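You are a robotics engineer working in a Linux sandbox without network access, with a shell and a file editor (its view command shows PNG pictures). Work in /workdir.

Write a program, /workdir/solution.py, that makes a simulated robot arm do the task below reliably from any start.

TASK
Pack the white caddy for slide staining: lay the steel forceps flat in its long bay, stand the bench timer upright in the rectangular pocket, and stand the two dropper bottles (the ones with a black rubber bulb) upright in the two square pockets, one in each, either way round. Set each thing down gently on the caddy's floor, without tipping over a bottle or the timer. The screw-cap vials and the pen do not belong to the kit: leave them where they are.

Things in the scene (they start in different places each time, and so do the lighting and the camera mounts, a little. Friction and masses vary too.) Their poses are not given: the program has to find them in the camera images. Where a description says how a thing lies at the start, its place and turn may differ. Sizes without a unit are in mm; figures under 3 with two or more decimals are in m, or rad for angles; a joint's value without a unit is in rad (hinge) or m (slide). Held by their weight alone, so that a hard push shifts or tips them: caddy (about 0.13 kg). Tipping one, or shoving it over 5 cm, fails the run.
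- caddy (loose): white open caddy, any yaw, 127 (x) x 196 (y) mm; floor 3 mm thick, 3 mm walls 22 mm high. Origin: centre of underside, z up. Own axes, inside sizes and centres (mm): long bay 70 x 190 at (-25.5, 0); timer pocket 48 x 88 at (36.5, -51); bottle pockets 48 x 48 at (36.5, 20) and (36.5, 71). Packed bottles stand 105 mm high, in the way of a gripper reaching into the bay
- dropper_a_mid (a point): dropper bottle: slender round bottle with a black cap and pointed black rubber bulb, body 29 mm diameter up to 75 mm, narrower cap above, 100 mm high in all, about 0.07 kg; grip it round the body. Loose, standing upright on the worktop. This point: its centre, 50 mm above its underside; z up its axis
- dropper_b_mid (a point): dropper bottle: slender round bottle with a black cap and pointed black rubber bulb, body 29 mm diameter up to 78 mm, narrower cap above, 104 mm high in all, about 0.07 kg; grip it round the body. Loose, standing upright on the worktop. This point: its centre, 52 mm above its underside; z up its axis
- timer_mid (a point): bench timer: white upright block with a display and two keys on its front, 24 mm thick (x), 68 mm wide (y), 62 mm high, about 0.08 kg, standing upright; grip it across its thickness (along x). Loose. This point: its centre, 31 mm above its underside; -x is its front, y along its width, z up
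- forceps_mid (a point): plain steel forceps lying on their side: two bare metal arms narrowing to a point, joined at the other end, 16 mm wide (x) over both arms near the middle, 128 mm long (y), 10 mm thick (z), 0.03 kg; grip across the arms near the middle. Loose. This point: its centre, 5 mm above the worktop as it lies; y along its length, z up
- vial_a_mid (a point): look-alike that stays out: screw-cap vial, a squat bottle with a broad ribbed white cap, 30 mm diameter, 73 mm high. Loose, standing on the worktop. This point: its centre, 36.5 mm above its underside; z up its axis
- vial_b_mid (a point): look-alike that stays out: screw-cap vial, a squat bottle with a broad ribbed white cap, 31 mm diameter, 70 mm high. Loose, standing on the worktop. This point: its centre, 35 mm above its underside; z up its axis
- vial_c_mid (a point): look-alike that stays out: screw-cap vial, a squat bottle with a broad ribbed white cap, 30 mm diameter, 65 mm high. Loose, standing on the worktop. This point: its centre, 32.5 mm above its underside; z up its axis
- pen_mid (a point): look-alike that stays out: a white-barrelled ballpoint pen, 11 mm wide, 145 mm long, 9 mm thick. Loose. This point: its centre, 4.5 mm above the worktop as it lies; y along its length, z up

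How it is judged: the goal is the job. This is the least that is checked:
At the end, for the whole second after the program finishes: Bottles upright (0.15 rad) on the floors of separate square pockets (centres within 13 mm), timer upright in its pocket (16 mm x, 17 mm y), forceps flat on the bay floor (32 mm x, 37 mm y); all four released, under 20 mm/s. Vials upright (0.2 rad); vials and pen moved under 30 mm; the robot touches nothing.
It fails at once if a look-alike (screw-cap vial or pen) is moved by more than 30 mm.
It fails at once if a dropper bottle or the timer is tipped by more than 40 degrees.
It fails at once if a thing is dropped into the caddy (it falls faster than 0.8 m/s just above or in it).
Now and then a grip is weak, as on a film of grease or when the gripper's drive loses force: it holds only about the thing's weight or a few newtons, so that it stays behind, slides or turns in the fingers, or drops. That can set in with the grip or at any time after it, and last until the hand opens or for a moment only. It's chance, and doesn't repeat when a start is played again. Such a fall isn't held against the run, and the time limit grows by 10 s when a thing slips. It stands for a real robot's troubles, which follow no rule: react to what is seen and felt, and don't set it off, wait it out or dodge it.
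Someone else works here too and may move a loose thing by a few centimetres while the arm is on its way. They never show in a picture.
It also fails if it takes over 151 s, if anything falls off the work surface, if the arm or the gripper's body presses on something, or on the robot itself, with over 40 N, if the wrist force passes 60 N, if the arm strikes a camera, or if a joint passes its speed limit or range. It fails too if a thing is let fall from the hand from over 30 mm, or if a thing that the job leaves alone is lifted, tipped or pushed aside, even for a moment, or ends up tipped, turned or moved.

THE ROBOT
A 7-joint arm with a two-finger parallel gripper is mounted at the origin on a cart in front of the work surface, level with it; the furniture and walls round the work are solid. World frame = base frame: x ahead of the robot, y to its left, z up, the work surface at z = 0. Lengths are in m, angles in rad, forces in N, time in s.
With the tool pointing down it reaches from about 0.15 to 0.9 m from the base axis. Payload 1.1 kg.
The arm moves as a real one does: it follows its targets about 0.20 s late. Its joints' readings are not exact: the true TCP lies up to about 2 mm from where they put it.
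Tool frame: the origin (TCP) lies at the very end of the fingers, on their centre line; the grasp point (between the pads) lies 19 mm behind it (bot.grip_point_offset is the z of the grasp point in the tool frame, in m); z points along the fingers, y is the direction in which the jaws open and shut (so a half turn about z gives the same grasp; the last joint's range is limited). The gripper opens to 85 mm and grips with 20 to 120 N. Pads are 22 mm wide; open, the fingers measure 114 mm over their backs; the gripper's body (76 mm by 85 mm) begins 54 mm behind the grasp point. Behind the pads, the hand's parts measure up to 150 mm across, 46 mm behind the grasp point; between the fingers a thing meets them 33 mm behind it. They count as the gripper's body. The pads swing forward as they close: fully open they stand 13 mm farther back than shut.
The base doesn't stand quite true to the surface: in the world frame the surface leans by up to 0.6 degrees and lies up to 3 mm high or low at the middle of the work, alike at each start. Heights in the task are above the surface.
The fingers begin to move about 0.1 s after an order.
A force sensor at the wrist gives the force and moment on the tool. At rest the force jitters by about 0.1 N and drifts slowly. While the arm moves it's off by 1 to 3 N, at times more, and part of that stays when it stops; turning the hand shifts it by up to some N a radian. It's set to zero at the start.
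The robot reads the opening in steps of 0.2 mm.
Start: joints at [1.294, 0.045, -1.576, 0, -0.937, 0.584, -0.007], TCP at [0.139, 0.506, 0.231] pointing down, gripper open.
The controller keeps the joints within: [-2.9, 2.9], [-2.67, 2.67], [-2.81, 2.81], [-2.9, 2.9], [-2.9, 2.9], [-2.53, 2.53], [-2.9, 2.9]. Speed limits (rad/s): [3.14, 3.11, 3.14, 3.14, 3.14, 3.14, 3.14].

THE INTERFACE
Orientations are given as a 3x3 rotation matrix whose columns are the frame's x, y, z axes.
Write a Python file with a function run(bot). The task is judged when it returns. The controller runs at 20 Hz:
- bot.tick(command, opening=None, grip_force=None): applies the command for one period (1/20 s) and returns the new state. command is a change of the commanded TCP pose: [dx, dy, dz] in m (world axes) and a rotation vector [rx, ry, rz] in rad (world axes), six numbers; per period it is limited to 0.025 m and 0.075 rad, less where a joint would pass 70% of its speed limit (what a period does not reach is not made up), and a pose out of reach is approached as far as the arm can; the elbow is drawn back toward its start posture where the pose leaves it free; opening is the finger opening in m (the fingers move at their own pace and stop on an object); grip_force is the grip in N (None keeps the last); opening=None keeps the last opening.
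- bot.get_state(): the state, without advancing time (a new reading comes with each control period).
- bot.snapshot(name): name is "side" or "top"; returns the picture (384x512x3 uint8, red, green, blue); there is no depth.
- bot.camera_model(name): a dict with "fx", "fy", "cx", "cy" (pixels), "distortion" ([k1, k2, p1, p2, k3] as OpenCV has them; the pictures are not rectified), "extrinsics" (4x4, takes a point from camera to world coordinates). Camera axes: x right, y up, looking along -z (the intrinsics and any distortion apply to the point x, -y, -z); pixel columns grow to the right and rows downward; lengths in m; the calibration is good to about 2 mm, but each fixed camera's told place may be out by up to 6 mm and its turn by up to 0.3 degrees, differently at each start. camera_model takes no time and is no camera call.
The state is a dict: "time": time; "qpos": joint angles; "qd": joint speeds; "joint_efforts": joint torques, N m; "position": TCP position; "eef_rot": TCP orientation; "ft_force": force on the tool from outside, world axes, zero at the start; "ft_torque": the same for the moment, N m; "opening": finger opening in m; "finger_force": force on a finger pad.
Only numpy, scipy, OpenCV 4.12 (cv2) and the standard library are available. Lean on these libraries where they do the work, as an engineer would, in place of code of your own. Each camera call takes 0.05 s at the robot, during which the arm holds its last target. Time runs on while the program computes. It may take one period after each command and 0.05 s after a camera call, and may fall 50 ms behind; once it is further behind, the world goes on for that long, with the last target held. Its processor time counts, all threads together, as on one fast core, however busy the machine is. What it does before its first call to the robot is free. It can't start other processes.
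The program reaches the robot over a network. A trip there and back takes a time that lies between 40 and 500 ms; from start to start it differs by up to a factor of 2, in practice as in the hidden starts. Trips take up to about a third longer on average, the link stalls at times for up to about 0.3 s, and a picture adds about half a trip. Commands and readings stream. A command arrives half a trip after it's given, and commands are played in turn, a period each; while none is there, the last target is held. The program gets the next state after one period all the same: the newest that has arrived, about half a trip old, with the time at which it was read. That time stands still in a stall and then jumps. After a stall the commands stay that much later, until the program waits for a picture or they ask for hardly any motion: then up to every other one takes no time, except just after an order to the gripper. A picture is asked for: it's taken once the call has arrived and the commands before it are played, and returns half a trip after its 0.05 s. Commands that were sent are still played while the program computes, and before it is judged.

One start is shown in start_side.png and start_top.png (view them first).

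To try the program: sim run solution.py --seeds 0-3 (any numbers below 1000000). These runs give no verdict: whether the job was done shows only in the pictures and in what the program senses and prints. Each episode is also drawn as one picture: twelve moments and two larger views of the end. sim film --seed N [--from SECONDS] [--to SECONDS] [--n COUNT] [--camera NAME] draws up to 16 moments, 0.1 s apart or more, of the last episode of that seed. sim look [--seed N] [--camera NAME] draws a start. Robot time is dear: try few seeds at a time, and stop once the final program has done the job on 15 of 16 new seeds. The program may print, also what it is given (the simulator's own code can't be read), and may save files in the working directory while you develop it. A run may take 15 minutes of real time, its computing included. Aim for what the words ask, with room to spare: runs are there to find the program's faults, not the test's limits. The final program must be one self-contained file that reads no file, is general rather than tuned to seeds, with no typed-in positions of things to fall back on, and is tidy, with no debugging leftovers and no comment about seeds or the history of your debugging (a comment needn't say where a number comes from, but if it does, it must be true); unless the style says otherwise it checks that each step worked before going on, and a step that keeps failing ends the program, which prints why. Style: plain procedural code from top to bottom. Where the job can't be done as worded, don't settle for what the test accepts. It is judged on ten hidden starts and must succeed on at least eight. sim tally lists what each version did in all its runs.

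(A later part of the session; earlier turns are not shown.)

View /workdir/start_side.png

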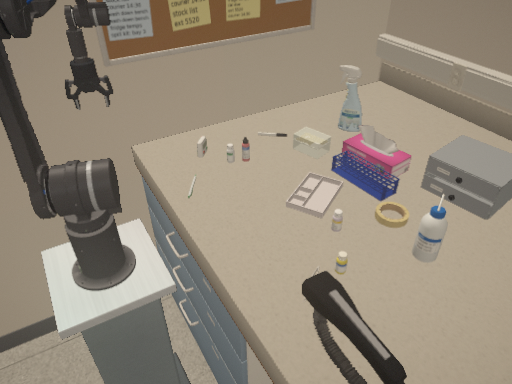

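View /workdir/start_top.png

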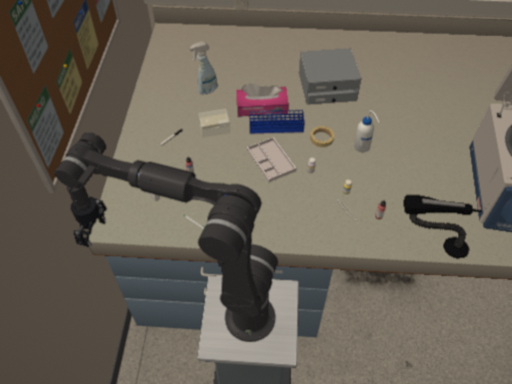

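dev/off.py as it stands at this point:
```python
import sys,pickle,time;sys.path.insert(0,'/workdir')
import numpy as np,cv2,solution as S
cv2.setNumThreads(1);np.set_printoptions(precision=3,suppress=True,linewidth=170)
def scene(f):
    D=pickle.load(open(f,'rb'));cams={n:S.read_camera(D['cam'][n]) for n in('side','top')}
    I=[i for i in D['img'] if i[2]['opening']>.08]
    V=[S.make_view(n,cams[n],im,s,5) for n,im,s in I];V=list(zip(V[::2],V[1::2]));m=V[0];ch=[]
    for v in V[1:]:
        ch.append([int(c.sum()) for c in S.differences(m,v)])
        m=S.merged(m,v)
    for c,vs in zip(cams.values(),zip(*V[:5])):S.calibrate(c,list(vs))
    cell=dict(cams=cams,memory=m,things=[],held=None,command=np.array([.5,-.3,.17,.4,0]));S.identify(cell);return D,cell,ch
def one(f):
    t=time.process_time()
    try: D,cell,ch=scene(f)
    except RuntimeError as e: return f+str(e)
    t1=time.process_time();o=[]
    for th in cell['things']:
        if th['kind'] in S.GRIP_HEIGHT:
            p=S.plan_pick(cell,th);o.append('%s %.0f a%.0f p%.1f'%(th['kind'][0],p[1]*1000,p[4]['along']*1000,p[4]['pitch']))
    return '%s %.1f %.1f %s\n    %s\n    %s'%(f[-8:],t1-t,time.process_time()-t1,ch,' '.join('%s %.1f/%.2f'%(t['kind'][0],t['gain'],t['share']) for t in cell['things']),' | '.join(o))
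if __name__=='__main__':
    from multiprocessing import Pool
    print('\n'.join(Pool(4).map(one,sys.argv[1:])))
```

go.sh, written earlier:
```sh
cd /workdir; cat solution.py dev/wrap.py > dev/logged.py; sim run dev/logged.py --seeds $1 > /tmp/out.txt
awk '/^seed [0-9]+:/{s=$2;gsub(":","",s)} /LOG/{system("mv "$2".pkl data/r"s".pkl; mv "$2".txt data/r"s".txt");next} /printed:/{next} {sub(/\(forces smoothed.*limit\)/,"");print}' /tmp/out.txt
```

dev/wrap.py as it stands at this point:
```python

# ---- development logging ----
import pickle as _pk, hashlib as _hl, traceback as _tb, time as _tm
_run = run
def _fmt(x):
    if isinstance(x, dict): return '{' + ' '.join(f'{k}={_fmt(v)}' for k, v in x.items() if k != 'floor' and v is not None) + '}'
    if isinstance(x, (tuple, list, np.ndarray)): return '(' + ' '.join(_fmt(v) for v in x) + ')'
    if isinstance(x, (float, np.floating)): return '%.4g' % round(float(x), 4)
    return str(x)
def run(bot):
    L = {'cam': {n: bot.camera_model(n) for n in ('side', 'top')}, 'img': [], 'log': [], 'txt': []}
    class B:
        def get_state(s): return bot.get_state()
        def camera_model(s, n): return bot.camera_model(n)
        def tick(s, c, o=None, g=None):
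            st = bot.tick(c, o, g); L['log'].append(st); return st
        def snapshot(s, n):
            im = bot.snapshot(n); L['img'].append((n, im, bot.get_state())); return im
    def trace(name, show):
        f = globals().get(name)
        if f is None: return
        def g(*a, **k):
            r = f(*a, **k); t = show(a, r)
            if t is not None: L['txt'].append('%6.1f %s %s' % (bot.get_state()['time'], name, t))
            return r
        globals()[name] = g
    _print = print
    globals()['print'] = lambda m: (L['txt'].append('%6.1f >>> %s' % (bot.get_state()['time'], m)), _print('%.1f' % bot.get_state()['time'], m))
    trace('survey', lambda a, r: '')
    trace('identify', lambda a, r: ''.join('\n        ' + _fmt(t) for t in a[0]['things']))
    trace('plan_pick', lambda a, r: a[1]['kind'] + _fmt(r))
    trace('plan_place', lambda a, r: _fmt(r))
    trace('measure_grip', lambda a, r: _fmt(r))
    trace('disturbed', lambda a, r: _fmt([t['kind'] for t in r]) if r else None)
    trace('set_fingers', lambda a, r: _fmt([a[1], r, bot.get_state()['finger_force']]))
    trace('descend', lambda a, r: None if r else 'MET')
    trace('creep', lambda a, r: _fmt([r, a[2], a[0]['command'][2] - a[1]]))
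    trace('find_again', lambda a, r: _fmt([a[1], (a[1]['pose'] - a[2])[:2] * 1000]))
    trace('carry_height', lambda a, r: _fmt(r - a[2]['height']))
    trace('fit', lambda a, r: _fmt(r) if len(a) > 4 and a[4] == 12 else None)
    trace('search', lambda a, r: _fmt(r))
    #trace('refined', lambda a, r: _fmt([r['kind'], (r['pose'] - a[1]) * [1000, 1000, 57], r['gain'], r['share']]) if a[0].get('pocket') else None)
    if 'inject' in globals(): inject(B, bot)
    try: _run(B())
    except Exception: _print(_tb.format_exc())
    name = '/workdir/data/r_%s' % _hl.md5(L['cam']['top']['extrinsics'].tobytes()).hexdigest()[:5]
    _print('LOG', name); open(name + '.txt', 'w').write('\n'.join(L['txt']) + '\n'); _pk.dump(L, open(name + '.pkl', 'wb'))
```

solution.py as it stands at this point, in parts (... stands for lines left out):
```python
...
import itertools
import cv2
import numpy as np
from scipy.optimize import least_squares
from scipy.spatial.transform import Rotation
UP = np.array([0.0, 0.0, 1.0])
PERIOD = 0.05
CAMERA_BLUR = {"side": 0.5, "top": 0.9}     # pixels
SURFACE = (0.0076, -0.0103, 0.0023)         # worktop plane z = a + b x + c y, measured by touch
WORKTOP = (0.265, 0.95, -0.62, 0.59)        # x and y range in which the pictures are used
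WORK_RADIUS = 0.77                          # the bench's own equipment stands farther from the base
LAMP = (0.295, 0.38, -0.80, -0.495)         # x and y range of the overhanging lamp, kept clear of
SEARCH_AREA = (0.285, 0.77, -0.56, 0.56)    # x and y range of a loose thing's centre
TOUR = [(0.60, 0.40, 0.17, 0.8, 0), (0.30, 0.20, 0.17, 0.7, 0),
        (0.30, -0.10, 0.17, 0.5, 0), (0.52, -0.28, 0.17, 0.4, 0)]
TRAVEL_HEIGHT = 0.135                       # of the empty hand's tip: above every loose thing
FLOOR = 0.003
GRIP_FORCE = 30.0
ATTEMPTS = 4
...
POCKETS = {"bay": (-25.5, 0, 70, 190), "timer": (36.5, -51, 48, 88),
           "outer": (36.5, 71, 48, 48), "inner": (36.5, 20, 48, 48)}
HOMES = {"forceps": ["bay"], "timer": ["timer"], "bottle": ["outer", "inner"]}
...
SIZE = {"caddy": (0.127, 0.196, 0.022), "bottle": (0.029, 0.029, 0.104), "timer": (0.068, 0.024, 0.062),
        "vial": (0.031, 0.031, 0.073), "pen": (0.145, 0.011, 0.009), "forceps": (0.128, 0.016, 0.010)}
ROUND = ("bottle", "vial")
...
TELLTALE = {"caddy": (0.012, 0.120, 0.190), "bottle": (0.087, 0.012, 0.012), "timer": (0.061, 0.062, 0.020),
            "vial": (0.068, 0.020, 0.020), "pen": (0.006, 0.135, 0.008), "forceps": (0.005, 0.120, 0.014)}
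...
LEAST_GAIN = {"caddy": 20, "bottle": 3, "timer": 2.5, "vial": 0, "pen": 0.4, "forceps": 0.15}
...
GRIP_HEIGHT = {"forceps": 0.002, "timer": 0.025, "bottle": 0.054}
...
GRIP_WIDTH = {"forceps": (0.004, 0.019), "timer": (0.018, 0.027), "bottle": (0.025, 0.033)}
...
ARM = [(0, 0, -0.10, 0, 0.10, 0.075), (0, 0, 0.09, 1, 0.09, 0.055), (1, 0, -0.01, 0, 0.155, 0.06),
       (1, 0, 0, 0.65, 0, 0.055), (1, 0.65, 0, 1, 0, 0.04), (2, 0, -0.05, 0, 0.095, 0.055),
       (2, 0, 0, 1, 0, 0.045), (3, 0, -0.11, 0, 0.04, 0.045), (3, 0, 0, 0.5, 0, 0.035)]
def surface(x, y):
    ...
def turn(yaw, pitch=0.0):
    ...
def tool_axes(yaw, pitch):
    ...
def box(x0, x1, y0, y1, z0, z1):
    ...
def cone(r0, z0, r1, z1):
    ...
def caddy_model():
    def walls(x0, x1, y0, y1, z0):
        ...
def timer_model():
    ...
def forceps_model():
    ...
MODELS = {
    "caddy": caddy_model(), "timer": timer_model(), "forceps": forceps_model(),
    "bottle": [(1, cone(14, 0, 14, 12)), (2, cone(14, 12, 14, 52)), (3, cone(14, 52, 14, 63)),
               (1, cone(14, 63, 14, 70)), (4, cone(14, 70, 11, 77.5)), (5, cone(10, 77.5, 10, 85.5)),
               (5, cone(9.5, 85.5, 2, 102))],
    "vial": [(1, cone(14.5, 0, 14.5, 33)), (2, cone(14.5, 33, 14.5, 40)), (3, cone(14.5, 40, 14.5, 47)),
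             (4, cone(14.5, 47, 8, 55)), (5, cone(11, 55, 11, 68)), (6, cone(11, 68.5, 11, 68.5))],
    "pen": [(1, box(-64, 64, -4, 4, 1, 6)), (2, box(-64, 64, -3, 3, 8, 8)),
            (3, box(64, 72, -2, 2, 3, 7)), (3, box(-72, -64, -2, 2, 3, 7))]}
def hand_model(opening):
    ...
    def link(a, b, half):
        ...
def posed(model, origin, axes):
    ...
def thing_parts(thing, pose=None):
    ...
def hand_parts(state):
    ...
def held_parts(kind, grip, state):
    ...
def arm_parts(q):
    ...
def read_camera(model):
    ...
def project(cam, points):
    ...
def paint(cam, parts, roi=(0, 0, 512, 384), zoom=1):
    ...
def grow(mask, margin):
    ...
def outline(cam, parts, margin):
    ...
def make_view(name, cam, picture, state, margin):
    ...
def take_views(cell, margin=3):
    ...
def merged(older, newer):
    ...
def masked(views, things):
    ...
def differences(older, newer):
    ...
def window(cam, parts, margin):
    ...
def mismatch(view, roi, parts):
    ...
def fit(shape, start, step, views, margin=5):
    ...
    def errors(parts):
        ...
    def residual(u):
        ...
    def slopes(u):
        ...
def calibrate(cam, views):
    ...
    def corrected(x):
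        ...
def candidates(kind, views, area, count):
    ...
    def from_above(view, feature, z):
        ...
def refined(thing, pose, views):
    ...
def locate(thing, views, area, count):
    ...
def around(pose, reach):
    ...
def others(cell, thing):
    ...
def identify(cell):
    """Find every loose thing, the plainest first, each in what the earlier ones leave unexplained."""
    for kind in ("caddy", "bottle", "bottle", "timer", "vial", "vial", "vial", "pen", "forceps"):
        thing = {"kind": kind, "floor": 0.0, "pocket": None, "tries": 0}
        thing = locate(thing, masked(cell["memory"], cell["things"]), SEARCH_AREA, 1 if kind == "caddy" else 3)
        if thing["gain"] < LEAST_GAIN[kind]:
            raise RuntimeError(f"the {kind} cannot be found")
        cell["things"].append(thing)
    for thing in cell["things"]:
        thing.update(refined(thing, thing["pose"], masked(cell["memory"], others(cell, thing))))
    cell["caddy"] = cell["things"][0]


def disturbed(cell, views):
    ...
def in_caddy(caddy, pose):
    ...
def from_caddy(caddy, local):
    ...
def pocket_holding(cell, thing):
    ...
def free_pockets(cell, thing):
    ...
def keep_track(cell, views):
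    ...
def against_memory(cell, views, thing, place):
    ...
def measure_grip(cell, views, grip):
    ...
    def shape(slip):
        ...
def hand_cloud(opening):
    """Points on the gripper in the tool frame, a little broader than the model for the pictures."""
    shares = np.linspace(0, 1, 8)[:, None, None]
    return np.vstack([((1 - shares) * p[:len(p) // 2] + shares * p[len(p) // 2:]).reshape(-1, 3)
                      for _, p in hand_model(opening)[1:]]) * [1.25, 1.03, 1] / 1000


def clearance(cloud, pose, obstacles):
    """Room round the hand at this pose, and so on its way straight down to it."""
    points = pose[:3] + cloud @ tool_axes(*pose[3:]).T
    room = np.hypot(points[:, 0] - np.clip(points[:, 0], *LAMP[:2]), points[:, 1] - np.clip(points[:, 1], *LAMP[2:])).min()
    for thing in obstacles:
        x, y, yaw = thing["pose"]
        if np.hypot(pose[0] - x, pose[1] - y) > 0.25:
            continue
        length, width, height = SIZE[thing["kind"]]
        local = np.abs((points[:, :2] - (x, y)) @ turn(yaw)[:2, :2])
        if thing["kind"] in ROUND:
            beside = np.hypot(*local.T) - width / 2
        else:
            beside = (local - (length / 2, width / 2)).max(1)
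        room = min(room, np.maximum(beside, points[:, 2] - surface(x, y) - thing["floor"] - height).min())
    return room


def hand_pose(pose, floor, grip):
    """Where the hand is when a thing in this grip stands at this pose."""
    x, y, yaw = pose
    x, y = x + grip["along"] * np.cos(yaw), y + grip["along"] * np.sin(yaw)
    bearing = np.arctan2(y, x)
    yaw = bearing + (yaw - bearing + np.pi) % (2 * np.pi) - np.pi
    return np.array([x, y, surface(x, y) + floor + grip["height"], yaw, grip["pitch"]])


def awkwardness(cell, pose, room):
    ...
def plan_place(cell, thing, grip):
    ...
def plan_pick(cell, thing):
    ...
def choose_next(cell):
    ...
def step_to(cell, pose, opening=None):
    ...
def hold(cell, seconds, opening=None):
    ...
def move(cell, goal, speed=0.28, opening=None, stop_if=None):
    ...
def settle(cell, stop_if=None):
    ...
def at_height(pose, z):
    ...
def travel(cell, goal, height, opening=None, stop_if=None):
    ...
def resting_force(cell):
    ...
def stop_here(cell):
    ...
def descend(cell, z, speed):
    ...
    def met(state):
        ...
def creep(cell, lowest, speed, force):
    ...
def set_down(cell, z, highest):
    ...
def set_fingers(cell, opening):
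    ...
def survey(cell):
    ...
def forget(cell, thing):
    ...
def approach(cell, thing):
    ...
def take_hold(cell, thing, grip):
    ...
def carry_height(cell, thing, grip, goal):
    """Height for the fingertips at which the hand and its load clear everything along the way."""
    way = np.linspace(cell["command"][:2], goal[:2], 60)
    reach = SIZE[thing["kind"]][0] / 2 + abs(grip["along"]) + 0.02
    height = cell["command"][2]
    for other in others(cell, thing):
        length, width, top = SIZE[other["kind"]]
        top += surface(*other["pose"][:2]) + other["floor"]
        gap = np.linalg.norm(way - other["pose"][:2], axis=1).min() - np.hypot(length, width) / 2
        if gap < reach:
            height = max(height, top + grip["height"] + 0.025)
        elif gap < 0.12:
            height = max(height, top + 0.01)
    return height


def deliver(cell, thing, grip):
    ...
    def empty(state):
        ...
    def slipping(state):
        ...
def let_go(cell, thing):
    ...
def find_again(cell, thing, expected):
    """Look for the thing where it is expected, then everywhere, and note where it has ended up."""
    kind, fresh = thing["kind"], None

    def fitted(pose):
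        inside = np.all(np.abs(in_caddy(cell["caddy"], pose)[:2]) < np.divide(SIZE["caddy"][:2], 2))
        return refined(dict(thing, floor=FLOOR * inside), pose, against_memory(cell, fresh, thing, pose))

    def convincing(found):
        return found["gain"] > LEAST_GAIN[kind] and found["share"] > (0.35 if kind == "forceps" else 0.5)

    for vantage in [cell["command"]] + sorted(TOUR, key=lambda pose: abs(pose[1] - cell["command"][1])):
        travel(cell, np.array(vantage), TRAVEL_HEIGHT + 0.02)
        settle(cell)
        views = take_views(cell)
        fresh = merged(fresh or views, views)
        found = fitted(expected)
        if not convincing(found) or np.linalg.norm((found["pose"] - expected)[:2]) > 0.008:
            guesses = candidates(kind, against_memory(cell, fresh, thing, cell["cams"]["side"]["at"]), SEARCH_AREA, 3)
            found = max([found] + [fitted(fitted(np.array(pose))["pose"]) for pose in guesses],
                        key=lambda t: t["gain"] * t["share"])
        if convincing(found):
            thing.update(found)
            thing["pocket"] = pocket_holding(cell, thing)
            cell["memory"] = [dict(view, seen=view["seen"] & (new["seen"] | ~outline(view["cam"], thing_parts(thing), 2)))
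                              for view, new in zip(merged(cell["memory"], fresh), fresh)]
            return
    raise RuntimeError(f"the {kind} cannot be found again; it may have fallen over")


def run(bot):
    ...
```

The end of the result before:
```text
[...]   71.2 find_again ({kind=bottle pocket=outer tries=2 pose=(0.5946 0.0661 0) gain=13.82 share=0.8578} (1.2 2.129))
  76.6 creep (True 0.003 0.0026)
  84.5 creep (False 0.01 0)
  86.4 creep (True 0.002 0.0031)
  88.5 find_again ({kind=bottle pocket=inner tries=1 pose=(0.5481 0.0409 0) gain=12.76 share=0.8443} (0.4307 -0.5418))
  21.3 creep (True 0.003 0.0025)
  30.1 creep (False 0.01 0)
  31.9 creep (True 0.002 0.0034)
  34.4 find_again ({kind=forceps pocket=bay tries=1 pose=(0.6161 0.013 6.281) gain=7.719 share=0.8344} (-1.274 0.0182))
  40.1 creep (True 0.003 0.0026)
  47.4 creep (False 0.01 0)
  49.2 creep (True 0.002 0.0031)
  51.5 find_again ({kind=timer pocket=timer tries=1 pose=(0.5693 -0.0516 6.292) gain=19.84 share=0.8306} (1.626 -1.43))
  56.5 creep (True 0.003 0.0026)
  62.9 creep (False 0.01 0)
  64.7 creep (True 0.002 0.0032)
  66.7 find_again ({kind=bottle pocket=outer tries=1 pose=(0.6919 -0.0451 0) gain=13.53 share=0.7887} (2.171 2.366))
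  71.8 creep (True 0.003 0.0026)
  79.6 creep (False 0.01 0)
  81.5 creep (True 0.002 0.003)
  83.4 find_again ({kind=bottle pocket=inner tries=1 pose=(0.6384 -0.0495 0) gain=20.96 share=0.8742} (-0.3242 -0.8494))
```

```bash
cd /workdir; cat data/r31.txt; ls data | head -60; python3 - <<'E'
import pickle,sys,numpy as np
D=pickle.load(open('data/r30.pkl','rb'))
for s in D['log']:
    if 55.1<s['time']<57.2 or 62.5<s['time']<63.3: print(round(s['time'],2),(s['position']*1000).round(1),s['ft_force'].round(1),round(s['opening']*1000,1),round(s['finger_force'],1))
E
sim film --seed 31 --from 21.5 --to 23.3 --n 4 --camera side;sim film --seed 31 --from 21.5 --to 23.3 --n 4 --camera top
```

View /workdir/pics/film_39_31.png

```text
probe.pkl
r0.pkl
r0.txt
r1.pkl
r1.txt
r13.pkl
r13.txt
r2.pkl
r2.txt
r20.pkl
r20.txt
r3.pkl
r3.txt
r30.pkl
r30.txt
r32.pkl
r32.txt
r33.pkl
r33.txt
r5.pkl
r5.txt
r6.pkl
r6.txt
r7.pkl
r7.txt
r9.pkl
r9.txt
s0.pkl
s1.pkl
s10.pkl
s11.pkl
s12.pkl
s13.pkl
s14.pkl
s15.pkl
s16.pkl
s17.pkl
s18.pkl
s19.pkl
s2.pkl
s20.pkl
s21.pkl
s22.pkl
s3.pkl
s4.pkl
s5.pkl
s6.pkl
s7.pkl
s8.pkl
s9.pkl
55.14 [ 545.4 -353.6   56. ] [0.6 0.1 0.2] 55.0 0.0
55.19 [ 545.4 -353.6   55.9] [0.6 0.3 0.2] 55.0 0.0
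55.24 [ 545.4 -353.6   55.9] [ 0.4 -0.1  0.2] 55.0 0.0
55.28 [ 545.4 -353.6   55.9] [ 0.5 -0.1  0.2] 55.0 0.0
55.33 [ 545.4 -353.6   55.9] [0.5 0.1 0.2] 55.0 0.0
55.39 [ 545.4 -353.6   55.9] [ 0.5  0.2 -0.1] 55.0 0.0
55.44 [ 545.4 -353.6   55.9] [0.6 0.1 0.2] 54.4 0.0
55.49 [ 545.4 -353.6   55.9] [ 0.6  0.2 -0.2] 47.9 0.0
55.53 [ 545.4 -353.6   55.9] [0.6 0.1 0.1] 41.8 0.0
55.59 [ 545.4 -353.6   55.8] [0.5 0.1 0.1] 33.1 0.0
55.64 [ 545.5 -353.7   55.9] [ 0.3 -0.1  2.6] 28.1 29.5
55.69 [ 545.5 -353.7   55.9] [0.2 0.  4.2] 28.1 29.5
55.73 [ 545.5 -353.7   55.9] [ 0.2 -0.1  4. ] 28.1 29.5
55.79 [ 545.5 -353.6   55.8] [ 0.5 -0.   1.5] 28.1 30.0
55.83 [ 545.5 -353.6   55.9] [0.9 0.1 0.1] 28.1 29.9
55.83 [ 545.5 -353.6   55.9] [0.9 0.1 0.1] 28.1 29.9
55.93 [ 545.5 -353.6   55.8] [0.7 0.2 0.1] 28.9 2.2
55.99 [ 545.5 -353.6   55.8] [0.7 0.1 0. ] 28.9 1.8
56.03 [ 545.5 -353.6   55.8] [ 0.8  0.1 -0.1] 28.9 1.7
56.09 [ 545.5 -353.6   55.8] [0.8 0.2 0.1] 28.9 1.7
56.14 [ 545.4 -353.6   55.7] [ 0.8 -0.1  0.2] 28.9 1.7
56.18 [ 545.5 -353.7   55.7] [ 0.6 -0.3  0.1] 28.9 1.7
56.23 [ 545.5 -353.7   55.6] [ 0.6 -0.3  0. ] 28.9 1.7
56.27 [ 545.5 -353.7   55.5] [0.6 0.1 0.1] 28.9 1.7
56.33 [ 545.5 -353.7   55.4] [ 0.8 -0.2 -0.1] 28.9 1.7
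56.38 [ 545.6 -353.7   55.3] [ 0.6 -0.   0. ] 28.9 1.7
56.44 [ 545.6 -353.7   55.1] [0.4 0.2 0.1] 28.9 1.7
56.49 [ 545.5 -353.6   54.9] [0.6 0.1 0.2] 28.9 1.7
56.54 [ 545.4 -353.6   54.7] [0.7 0.3 0. ] 28.9 1.7
56.59 [ 545.3 -353.5   54.5] [ 1.  -0.3 -0.1] 28.9 1.7
56.64 [ 545.3 -353.5   54.4] [1.2 0.  0.3] 28.9 1.7
56.67 [ 545.3 -353.5   54.3] [ 1.2 -0.2  0.3] 28.9 1.7
56.74 [ 545.2 -353.5   54.1] [ 1.1 -0.  -0.1] 28.9 1.7
56.79 [ 545.2 -353.5   54.1] [ 1.2 -0.2  0.4] 28.9 1.7
56.83 [ 545.2 -353.5   54.1] [0.9 0.1 0.3] 28.9 1.7
56.89 [ 545.2 -353.5   54. ] [0.7 0.2 0.2] 28.9 1.7
56.94 [ 545.2 -353.5   54. ] [1.1 0.1 0.1] 28.9 1.7
56.99 [ 545.2 -353.5   54. ] [ 1. -0. -0.] 28.9 1.7
57.03 [ 545.2 -353.5   54. ] [ 0.8 -0.1 -0. ] 28.9 1.7
57.09 [ 545.2 -353.5   54. ] [ 1.  -0.   0.1] 28.9 1.7
57.13 [ 545.2 -353.5   54. ] [ 0.7 -0.3 -0.2] 31.2 0.0
57.19 [ 545.2 -353.5   54. ] [ 0.5 -0.3 -0.1] 39.6 0.0
62.51 [ 544.5 -354.2   55.9] [ 0.6 -0.2  0.2] 55.0 0.0
62.56 [ 544.5 -354.2   55.9] [0.5 0.3 0.1] 55.0 0.0
62.61 [ 544.5 -354.2   55.9] [0.8 0.1 0.1] 54.4 0.0
62.65 [ 544.5 -354.2   55.9] [ 0.4 -0.1  0. ] 49.1 0.0
62.71 [ 544.5 -354.2   55.9] [ 0.7  0.  -0. ] 40.5 0.0
62.75 [ 544.5 -354.2   55.9] [ 0.3 -0.1  0. ] 34.3 0.0
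62.81 [ 544.6 -354.2   55.9] [ 0.5 -0.4  2.7] 28.1 29.4
62.86 [ 544.6 -354.2   55.9] [ 0.1 -0.4  3.9] 28.1 29.5
62.91 [ 544.6 -354.2   55.9] [ 0.  -0.1  4.1] 28.1 29.5
62.96 [ 544.6 -354.2   55.9] [ 0.3 -0.3  3.9] 28.1 29.5
63.01 [ 544.6 -354.2   55.9] [ 0.1 -0.3  4. ] 28.1 29.5
63.06 [ 544.6 -354.2   55.9] [ 0.1 -0.4  3.8] 28.1 29.5
63.11 [ 544.6 -354.2   55.9] [ 0.4 -0.2  3.9] 28.1 29.5
63.16 [ 544.6 -354.2   55.9] [-0.  -0.2  4. ] 28.1 29.5
63.21 [ 544.6 -354.2   55.9] [-0.1  0.1  3.6] 28.1 29.5
63.26 [ 544.6 -354.2   55.9] [ 0.2 -0.2  3.9] 28.1 29.5
picture: /workdir/pics/part_0_31.png
picture: /workdir/pics/part_1_31.png
cat: data/r31.txt: No such file or directory
```

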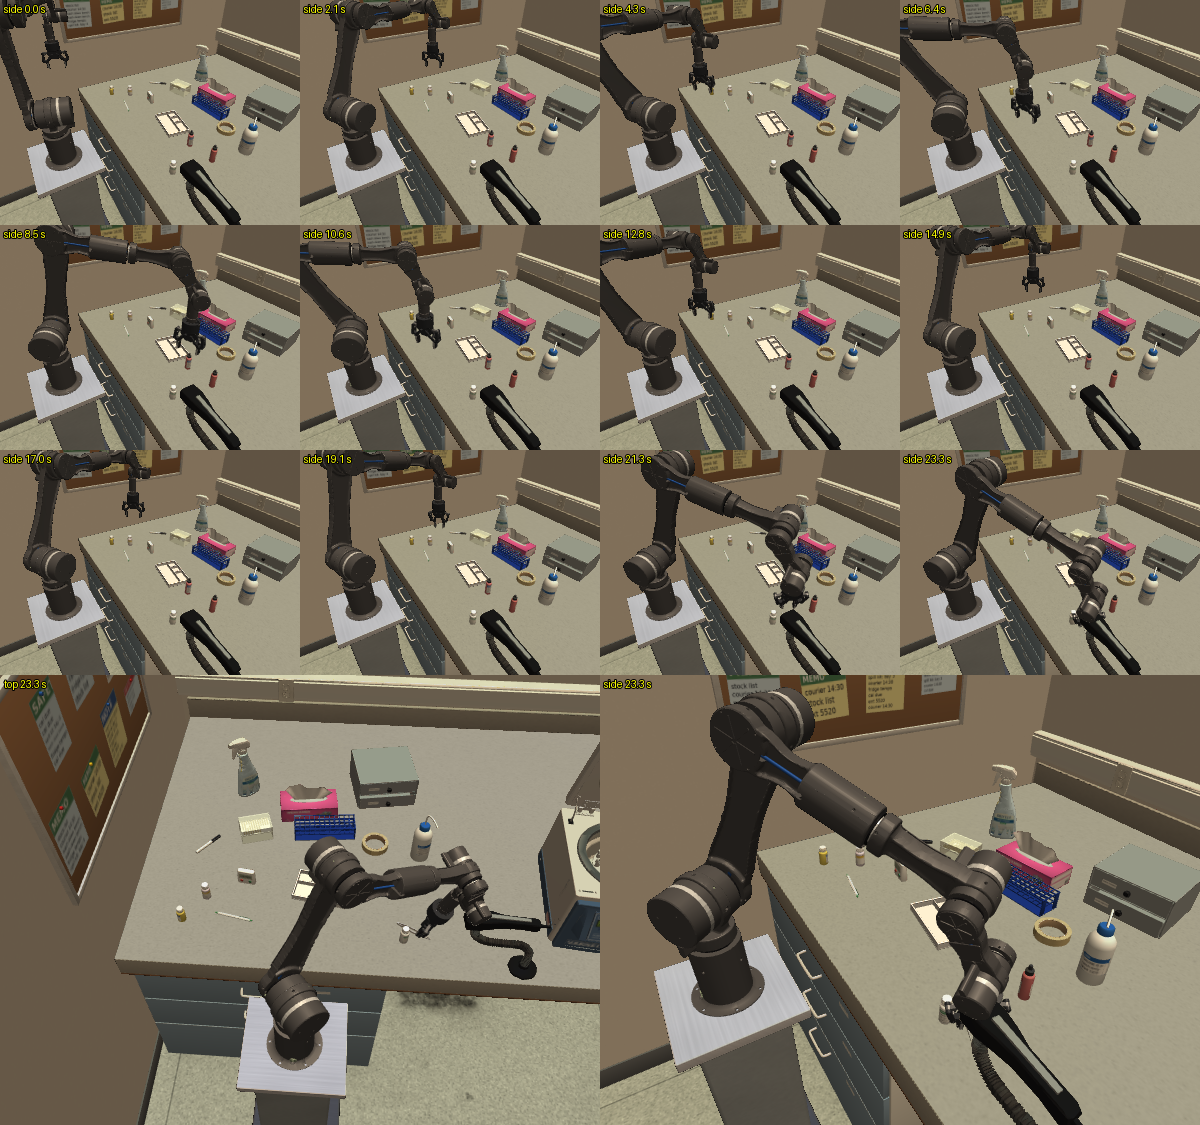

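```bash
cd /workdir; cat > dev/scan.py <<'E'
import sys;sys.path.insert(0,'dev')
from off import *
from scipy.optimize import least_squares
from scipy.spatial.transform import Rotation
from scipy.spatial.distance import cdist
VS=[]
for k in (22,21,3,6):
    D,cell,ch=scene(f'data/s{k}.pkl')
    for i in (0,1):
        n,im,s=D['img'][i];v=S.make_view(n,cell['cams'][n],im,s,3);VS.append((v,im))
def ray(c,u):
    d=c['R']@np.r_[cv2.undistortPoints(np.array([[u]],float),c['K'],c['dist'])[0,0],1];return c['at'],d
T=[]
for (v,im),(x0,y0,x1,y1) in zip(VS[:2],((290,255,430,384),(390,160,512,270))):
    z=cv2.resize((255*(im[y0:y1,x0:x1,::-1]/255)**.5).astype('uint8'),None,fx=7,fy=7,interpolation=cv2.INTER_CUBIC)
    for zz,col in ((.22,(255,0,0)),(.27,(0,255,0)),(.32,(0,0,255))):
      for x in (.3,.37):
        P=[(x,y,zz) for y in np.arange(-.5,-.71,-.05)];u=((S.project(v['cam'],P)-[x0,y0]+.5)*7).astype(np.int32);cv2.polylines(z,[u],False,col)
        for p in u: cv2.circle(z,tuple(p),3,col,-1)
    T.append(cv2.copyMakeBorder(z,0,910-z.shape[0],0,0,0))
cv2.imwrite('/tmp/a.png',np.hstack(T))
E
python3 dev/scan.py
```

View /tmp/a.png

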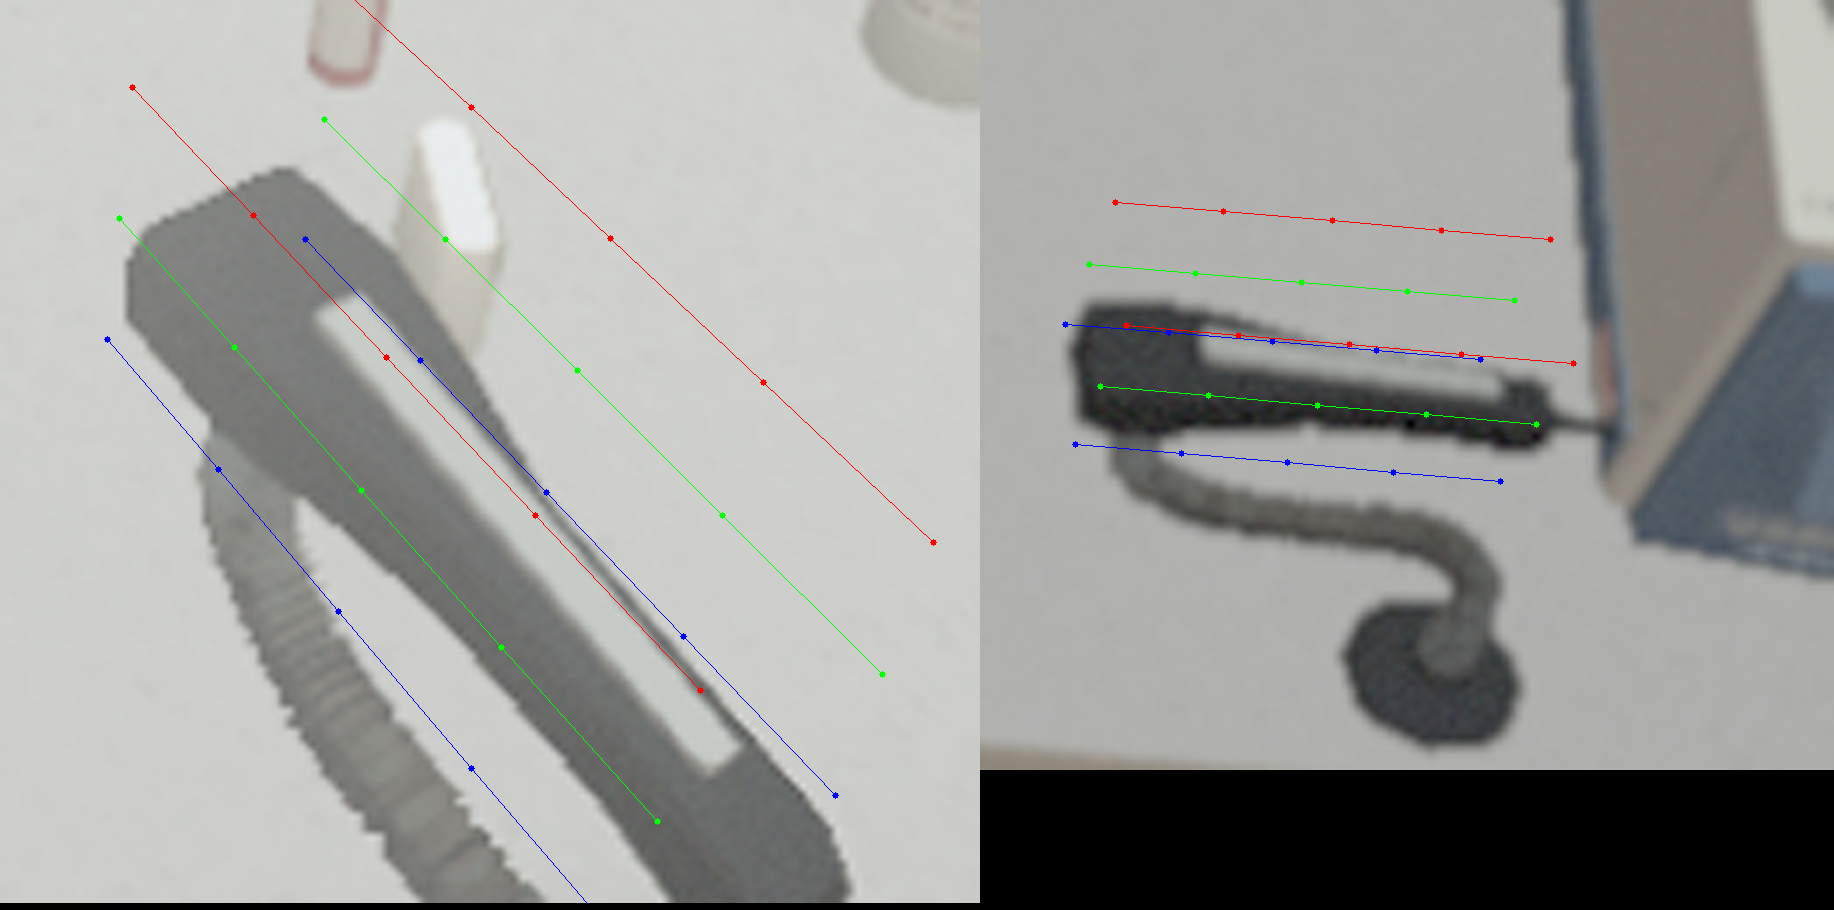

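```bash
cd /workdir; cat >> dev/scan.py <<'E'
for a,b in (((340,305),(223,345)),((725,762),(523,385)),((285,170),(105,302)),((140,235),(92,355)),((128,320),(100,420))):
    o,d=ray(VS[0][0]['cam'],np.array(a)/7-.5+(290,255));p,e=ray(VS[1][0]['cam'],np.array(b)/7-.5+(390,160));t=np.linalg.lstsq(np.c_[d,-e],p-o,rcond=None)[0];print(o+t[0]*d,p+t[1]*e)
E
python3 dev/scan.py
```

```text
[ 0.334 -0.551  0.267] [ 0.332 -0.551  0.266]
[ 0.331 -0.693  0.258] [ 0.33  -0.693  0.257]
[ 0.358 -0.5    0.256] [ 0.358 -0.5    0.256]
[ 0.313 -0.493  0.249] [ 0.326 -0.492  0.257]
[ 0.305 -0.501  0.226] [ 0.308 -0.501  0.228]
```

```bash
cd /workdir; python3 - <<'E'
s=open('solution.py').read()
def rep(a,b):
    global s
    assert s.count(a)==1,a
    s=s.replace(a,b)
def between(a,b,new):
    global s
    i=s.index(a);j=s.index(b,i) if b else len(s);s=s[:i]+new+s[j:]
between('LAMP = (','SEARCH_AREA','')
rep('TOUR = [','''# Fixed equipment to keep clear of (x range, y range, top): scanner, wash bottle, racks, wall.
FIXTURES = [(0.295, 0.37, -0.80, -0.49, 0.275), (0.75, 0.83, -0.48, -0.39, 0.22),
            (0.85, 1.20, -0.60, 0.60, 0.08), (-0.50, 1.20, 0.62, 0.80, 2.0)]
TOUR = [''')
s=s.replace('lamp','scanner')
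between('def clearance','def hand_pose','''def wrist_cloud(pose):
    """Points on the wrist, whose housing juts out sideways, square to the forearm and to the hand."""
    back = -tool_axes(*pose[3:])[:, 2]
    right = np.cross(np.r_[pose[:2] / np.hypot(*pose[:2]), -0.3], back)
    right /= np.linalg.norm(right)
    axes = np.column_stack([np.cross(back, right), back, right])
    housing = [cone(0.04, z, 0.04, z + 0.02) + (0, 0.308, 0) for z in np.arange(-0.04, 0.1, 0.04)]
    tube = [cone(0.038, z, 0.038, z + 0.02)[:, [0, 2, 1]] for z in np.arange(0.17, 0.3, 0.04)]
    return pose[:3] + np.vstack(housing + tube) @ axes.T


def distance_beside(thing, points):
    """Level distance from each point to the thing's footprint."""
    x, y, yaw = thing["pose"]
    half = np.array(SIZE[thing["kind"]][:2]) / 2
    local = np.abs((points[:, :2] - (x, y)) @ turn(yaw)[:2, :2])
    return np.hypot(*local.T) - half[0] if thing["kind"] in ROUND else (local - half).max(1)


def top_of(thing):
    return surface(*thing["pose"][:2]) + thing["floor"] + SIZE[thing["kind"]][2]


def clearance(cloud, pose, obstacles):
    """Room round the hand and wrist at this pose, and so on their way straight down to it."""
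    points = np.vstack([pose[:3] + cloud @ tool_axes(*pose[3:]).T, wrist_cloud(pose)])
    x, y, z = points.T
    rooms = [np.max([x0 - x, x - x1, y0 - y, y - y1, z - top], axis=0).min() for x0, x1, y0, y1, top in FIXTURES]
    rooms += [np.maximum(distance_beside(thing, points), z - top_of(thing)).min()
              for thing in obstacles if np.linalg.norm(pose[:2] - thing["pose"][:2]) < 0.25]
    return min(rooms)


''')
between('''        length, width, top = SIZE[other''','    return height','''        gap = distance_beside(other, way).min()
        if gap < reach:
            height = max(height, top_of(other) + grip["height"] + 0.025)
        elif gap < 0.11:
            height = max(height, top_of(other) + 0.01)
''')
between('    def convincing','    for vantage','''    def as_expected(found):
        return (found["gain"] > LEAST_GAIN[kind] and found["share"] > 0.33
                and np.linalg.norm((found["pose"] - expected)[:2]) < 0.008)

''')
rep("        if not convincing(found) or np.linalg.norm((found[\"pose\"] - expected)[:2]) > 0.008:","        if not as_expected(found):")
rep("        if convincing(found):","        if as_expected(found) or (found[\"gain\"] > 2 * LEAST_GAIN[kind] and found[\"share\"] > 0.5):")
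open('solution.py','w').write(s)
s=open('dev/wrap.py').read()
rep("    except Exception: _print(_tb.format_exc())","    except BaseException: _print(_tb.format_exc())")
rep("    class B:","""    class Txt(list):
        def append(s, t):
            list.append(s, t); open('/workdir/data/live_%s.txt' % _hl.md5(L['cam']['top']['extrinsics'].tobytes()).hexdigest()[:5], 'a').write(t + '\\n')
    L['txt'] = Txt()
    class B:""")
rep("_pk.dump(L, open","L['txt'] = list(L['txt']); _pk.dump(L, open")
open('dev/wrap.py','w').write(s)
E
cat > dev/wr.py <<'E'
import sys;sys.path.insert(0,'dev')
from off import *
from scipy.spatial.transform import Rotation as R
for k in (0,5,9,13):
    L=pickle.load(open(f'data/r{k}.pkl','rb'))['log'];w=0
    for s in L[::10]:
        q=s['qpos'];f=R.from_euler('ZY',q[:2])*R.from_euler('YZ',[-q[2],q[3]]);right=f.apply([0,-1,0]);back=-s['eef_rot'][:,2];p=s['position']
        r=np.cross(np.r_[p[:2]/np.hypot(*p[:2]),-.3],back);r/=np.linalg.norm(r);w=max(w,np.linalg.norm(r-right))
    print(k,w)
E
export OMP_NUM_THREADS=1 OPENBLAS_NUM_THREADS=1; python3 dev/wr.py;  python3 dev/off.py data/s*.pkl | grep '|'; bash dev/go.sh 31; grep -E "plan|carry" data/r31.txt
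```

```text
0 0.2888288116557455
5 0.27478882062265064
9 0.2949422610892096
13 0.04688724905392282
    b 52 a0 p0.0 | b 41 a0 p0.0 | t 84 a0 p0.0 | f 9 a-12 p-0.3
    b 71 a0 p0.0 | b 38 a0 p0.0 | t 49 a0 p0.0 | f 120 a0 p0.0
    b 31 a0 p0.0 | b 88 a0 p0.0 | t 22 a0 p0.0 | f 61 a0 p0.0
    b 50 a0 p0.0 | b 40 a0 p0.0 | t 41 a0 p0.0 | f 13 a-24 p0.0
    b 43 a0 p0.0 | b 64 a0 p0.0 | t 64 a0 p0.0 | f 70 a0 p0.0
    b 102 a0 p0.0 | b 52 a0 p0.0 | t 14 a16 p0.6 | f 26 a0 p0.0
    b 48 a0 p0.0 | b 48 a0 p0.0 | t 63 a0 p0.0 | f 67 a0 p0.0
    b 39 a0 p0.0 | b 64 a0 p0.0 | t 20 a0 p0.0 | f 49 a0 p0.0
    b 40 a0 p0.0 | b 35 a0 p0.0 | t 16 a0 p0.0 | f 130 a0 p0.0
    b 54 a0 p0.0 | b 138 a0 p0.0 | t 51 a0 p0.0 | f 29 a0 p0.0
    b 41 a0 p0.0 | b 52 a0 p0.0 | t 31 a0 p0.0 | f 69 a0 p0.0
    b 75 a0 p0.0 | b 52 a0 p0.0 | t 121 a0 p0.0 | f 14 a0 p0.0
    b 53 a0 p0.0 | b 112 a0 p0.0 | t 69 a0 p0.0 | f 32 a0 p0.0
    b 79 a0 p0.0 | b 36 a0 p0.0 | t 22 a0 p0.0 | f -4 a0 p0.0
    b 22 a0 p0.0 | b 48 a0 p0.0 | t 18 a-8 p-0.3 | f 102 a0 p0.0
    b 44 a0 p0.0 | b 38 a0 p0.0 | t 61 a0 p0.0 | f 38 a0 p0.0
    b 42 a0 p0.0 | b 37 a0 p0.0 | t 62 a0 p0.0 | f 44 a0 p0.0
    b 80 a0 p0.0 | b 80 a0 p0.0 | t 47 a0 p0.0 | f 78 a0 p0.0
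    b 53 a0 p0.0 | b 19 a0 p0.0 | t 23 a0 p0.0 | f 16 a0 p-0.3
    b 63 a0 p0.0 | b 17 a0 p0.0 | t 16 a8 p0.3 | f 77 a0 p0.0
    b 86 a0 p0.0 | b 51 a0 p0.0 | t 29 a0 p0.0 | f 84 a0 p0.0
    b 57 a0 p0.0 | b 61 a0 p0.0 | t 38 a0 p0.0 | f 19 a0 p0.0
    b 51 a0 p0.0 | b 25 a0 p0.0 | t 51 a0 p0.0 | f 16 a-24 p-0.3
seed 31: ran (85.73 s, 4.69 s of it while the program computed)
  peaks : {'wrist_N': 7.14, 'joint_speed': 0.37}; upsets: ['dropper_a was moved 18 mm at 7.6 s']
    84.3 The caddy is packed.
seed 31 drawn, picture: /workdir/pics/film_40_31.png
1 run
  18.1 plan_pick forceps(12.82 0.005 (0.431 -0.4003 0.0042 1.083 0) 0.042 {along=-0.024 pitch=0 height=0.002})
  18.3 plan_pick timer(0.4347 0.0978 (0.6259 0.2243 0.0267 1.421 0) 0.05 {along=0 pitch=0 height=0.025})
  18.5 plan_pick timer(0.4347 0.0978 (0.6259 0.2243 0.0267 1.421 0) 0.05 {along=0 pitch=0 height=0.025})
  23.3 plan_place (0.0162 0.0628 (0.6301 -0.1115 7.681))
  23.3 carry_height 0.0891
  24.0 plan_place (0.0162 0.0628 (0.6301 -0.1115 7.681))
  24.0 carry_height 0.0891
  34.6 plan_pick forceps(12.84 0.005 (0.431 -0.4003 0.0042 1.083 0) 0.042 {along=-0.024 pitch=0 height=0.002})
  34.6 plan_pick bottle(0.0622 0.0687 (0.6111 -0.3829 0.0544 1.309 0) 0.055 {along=0 pitch=0 height=0.054})
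  34.7 plan_pick bottle(0.0622 0.0687 (0.6111 -0.3829 0.0544 1.309 0) 0.055 {along=0 pitch=0 height=0.054})
  39.8 plan_place (0.0622 0.0686 (0.6511 0.0087 7.681))
  39.8 carry_height 0.1301
  40.9 plan_place (0.0622 0.0686 (0.6511 0.0087 7.681))
  40.9 carry_height 0.1301
  51.3 plan_pick forceps(12.84 0.005 (0.431 -0.4003 0.0042 1.083 0) 0.042 {along=-0.024 pitch=0 height=0.002})
  51.4 plan_pick bottle(0.0622 0.055 (0.5857 -0.2247 0.0551 1.309 0) 0.055 {along=0 pitch=0 height=0.054})
  51.4 plan_pick bottle(0.0622 0.055 (0.5857 -0.2247 0.0551 1.309 0) 0.055 {along=0 pitch=0 height=0.054})
  56.3 plan_place (0.0622 0.0226 (0.6423 -0.0415 7.681))
  56.3 carry_height 0.0909
  57.0 plan_place (0.0622 0.0226 (0.6423 -0.0415 7.681))
  57.0 carry_height 0.0909
  66.9 plan_pick forceps(12.84 0.005 (0.431 -0.4003 0.0042 1.083 0) 0.042 {along=-0.024 pitch=0 height=0.002})
  66.9 plan_pick forceps(12.84 0.005 (0.431 -0.4003 0.0042 1.083 0) 0.042 {along=-0.024 pitch=0 height=0.002})
  72.7 plan_place (13.32 0.0009 (0.5778 -0.0506 7.681))
  72.7 carry_height 0.1329
  73.8 plan_place (13.32 0.0009 (0.5778 -0.0506 7.681))
  73.8 carry_height 0.1329
```

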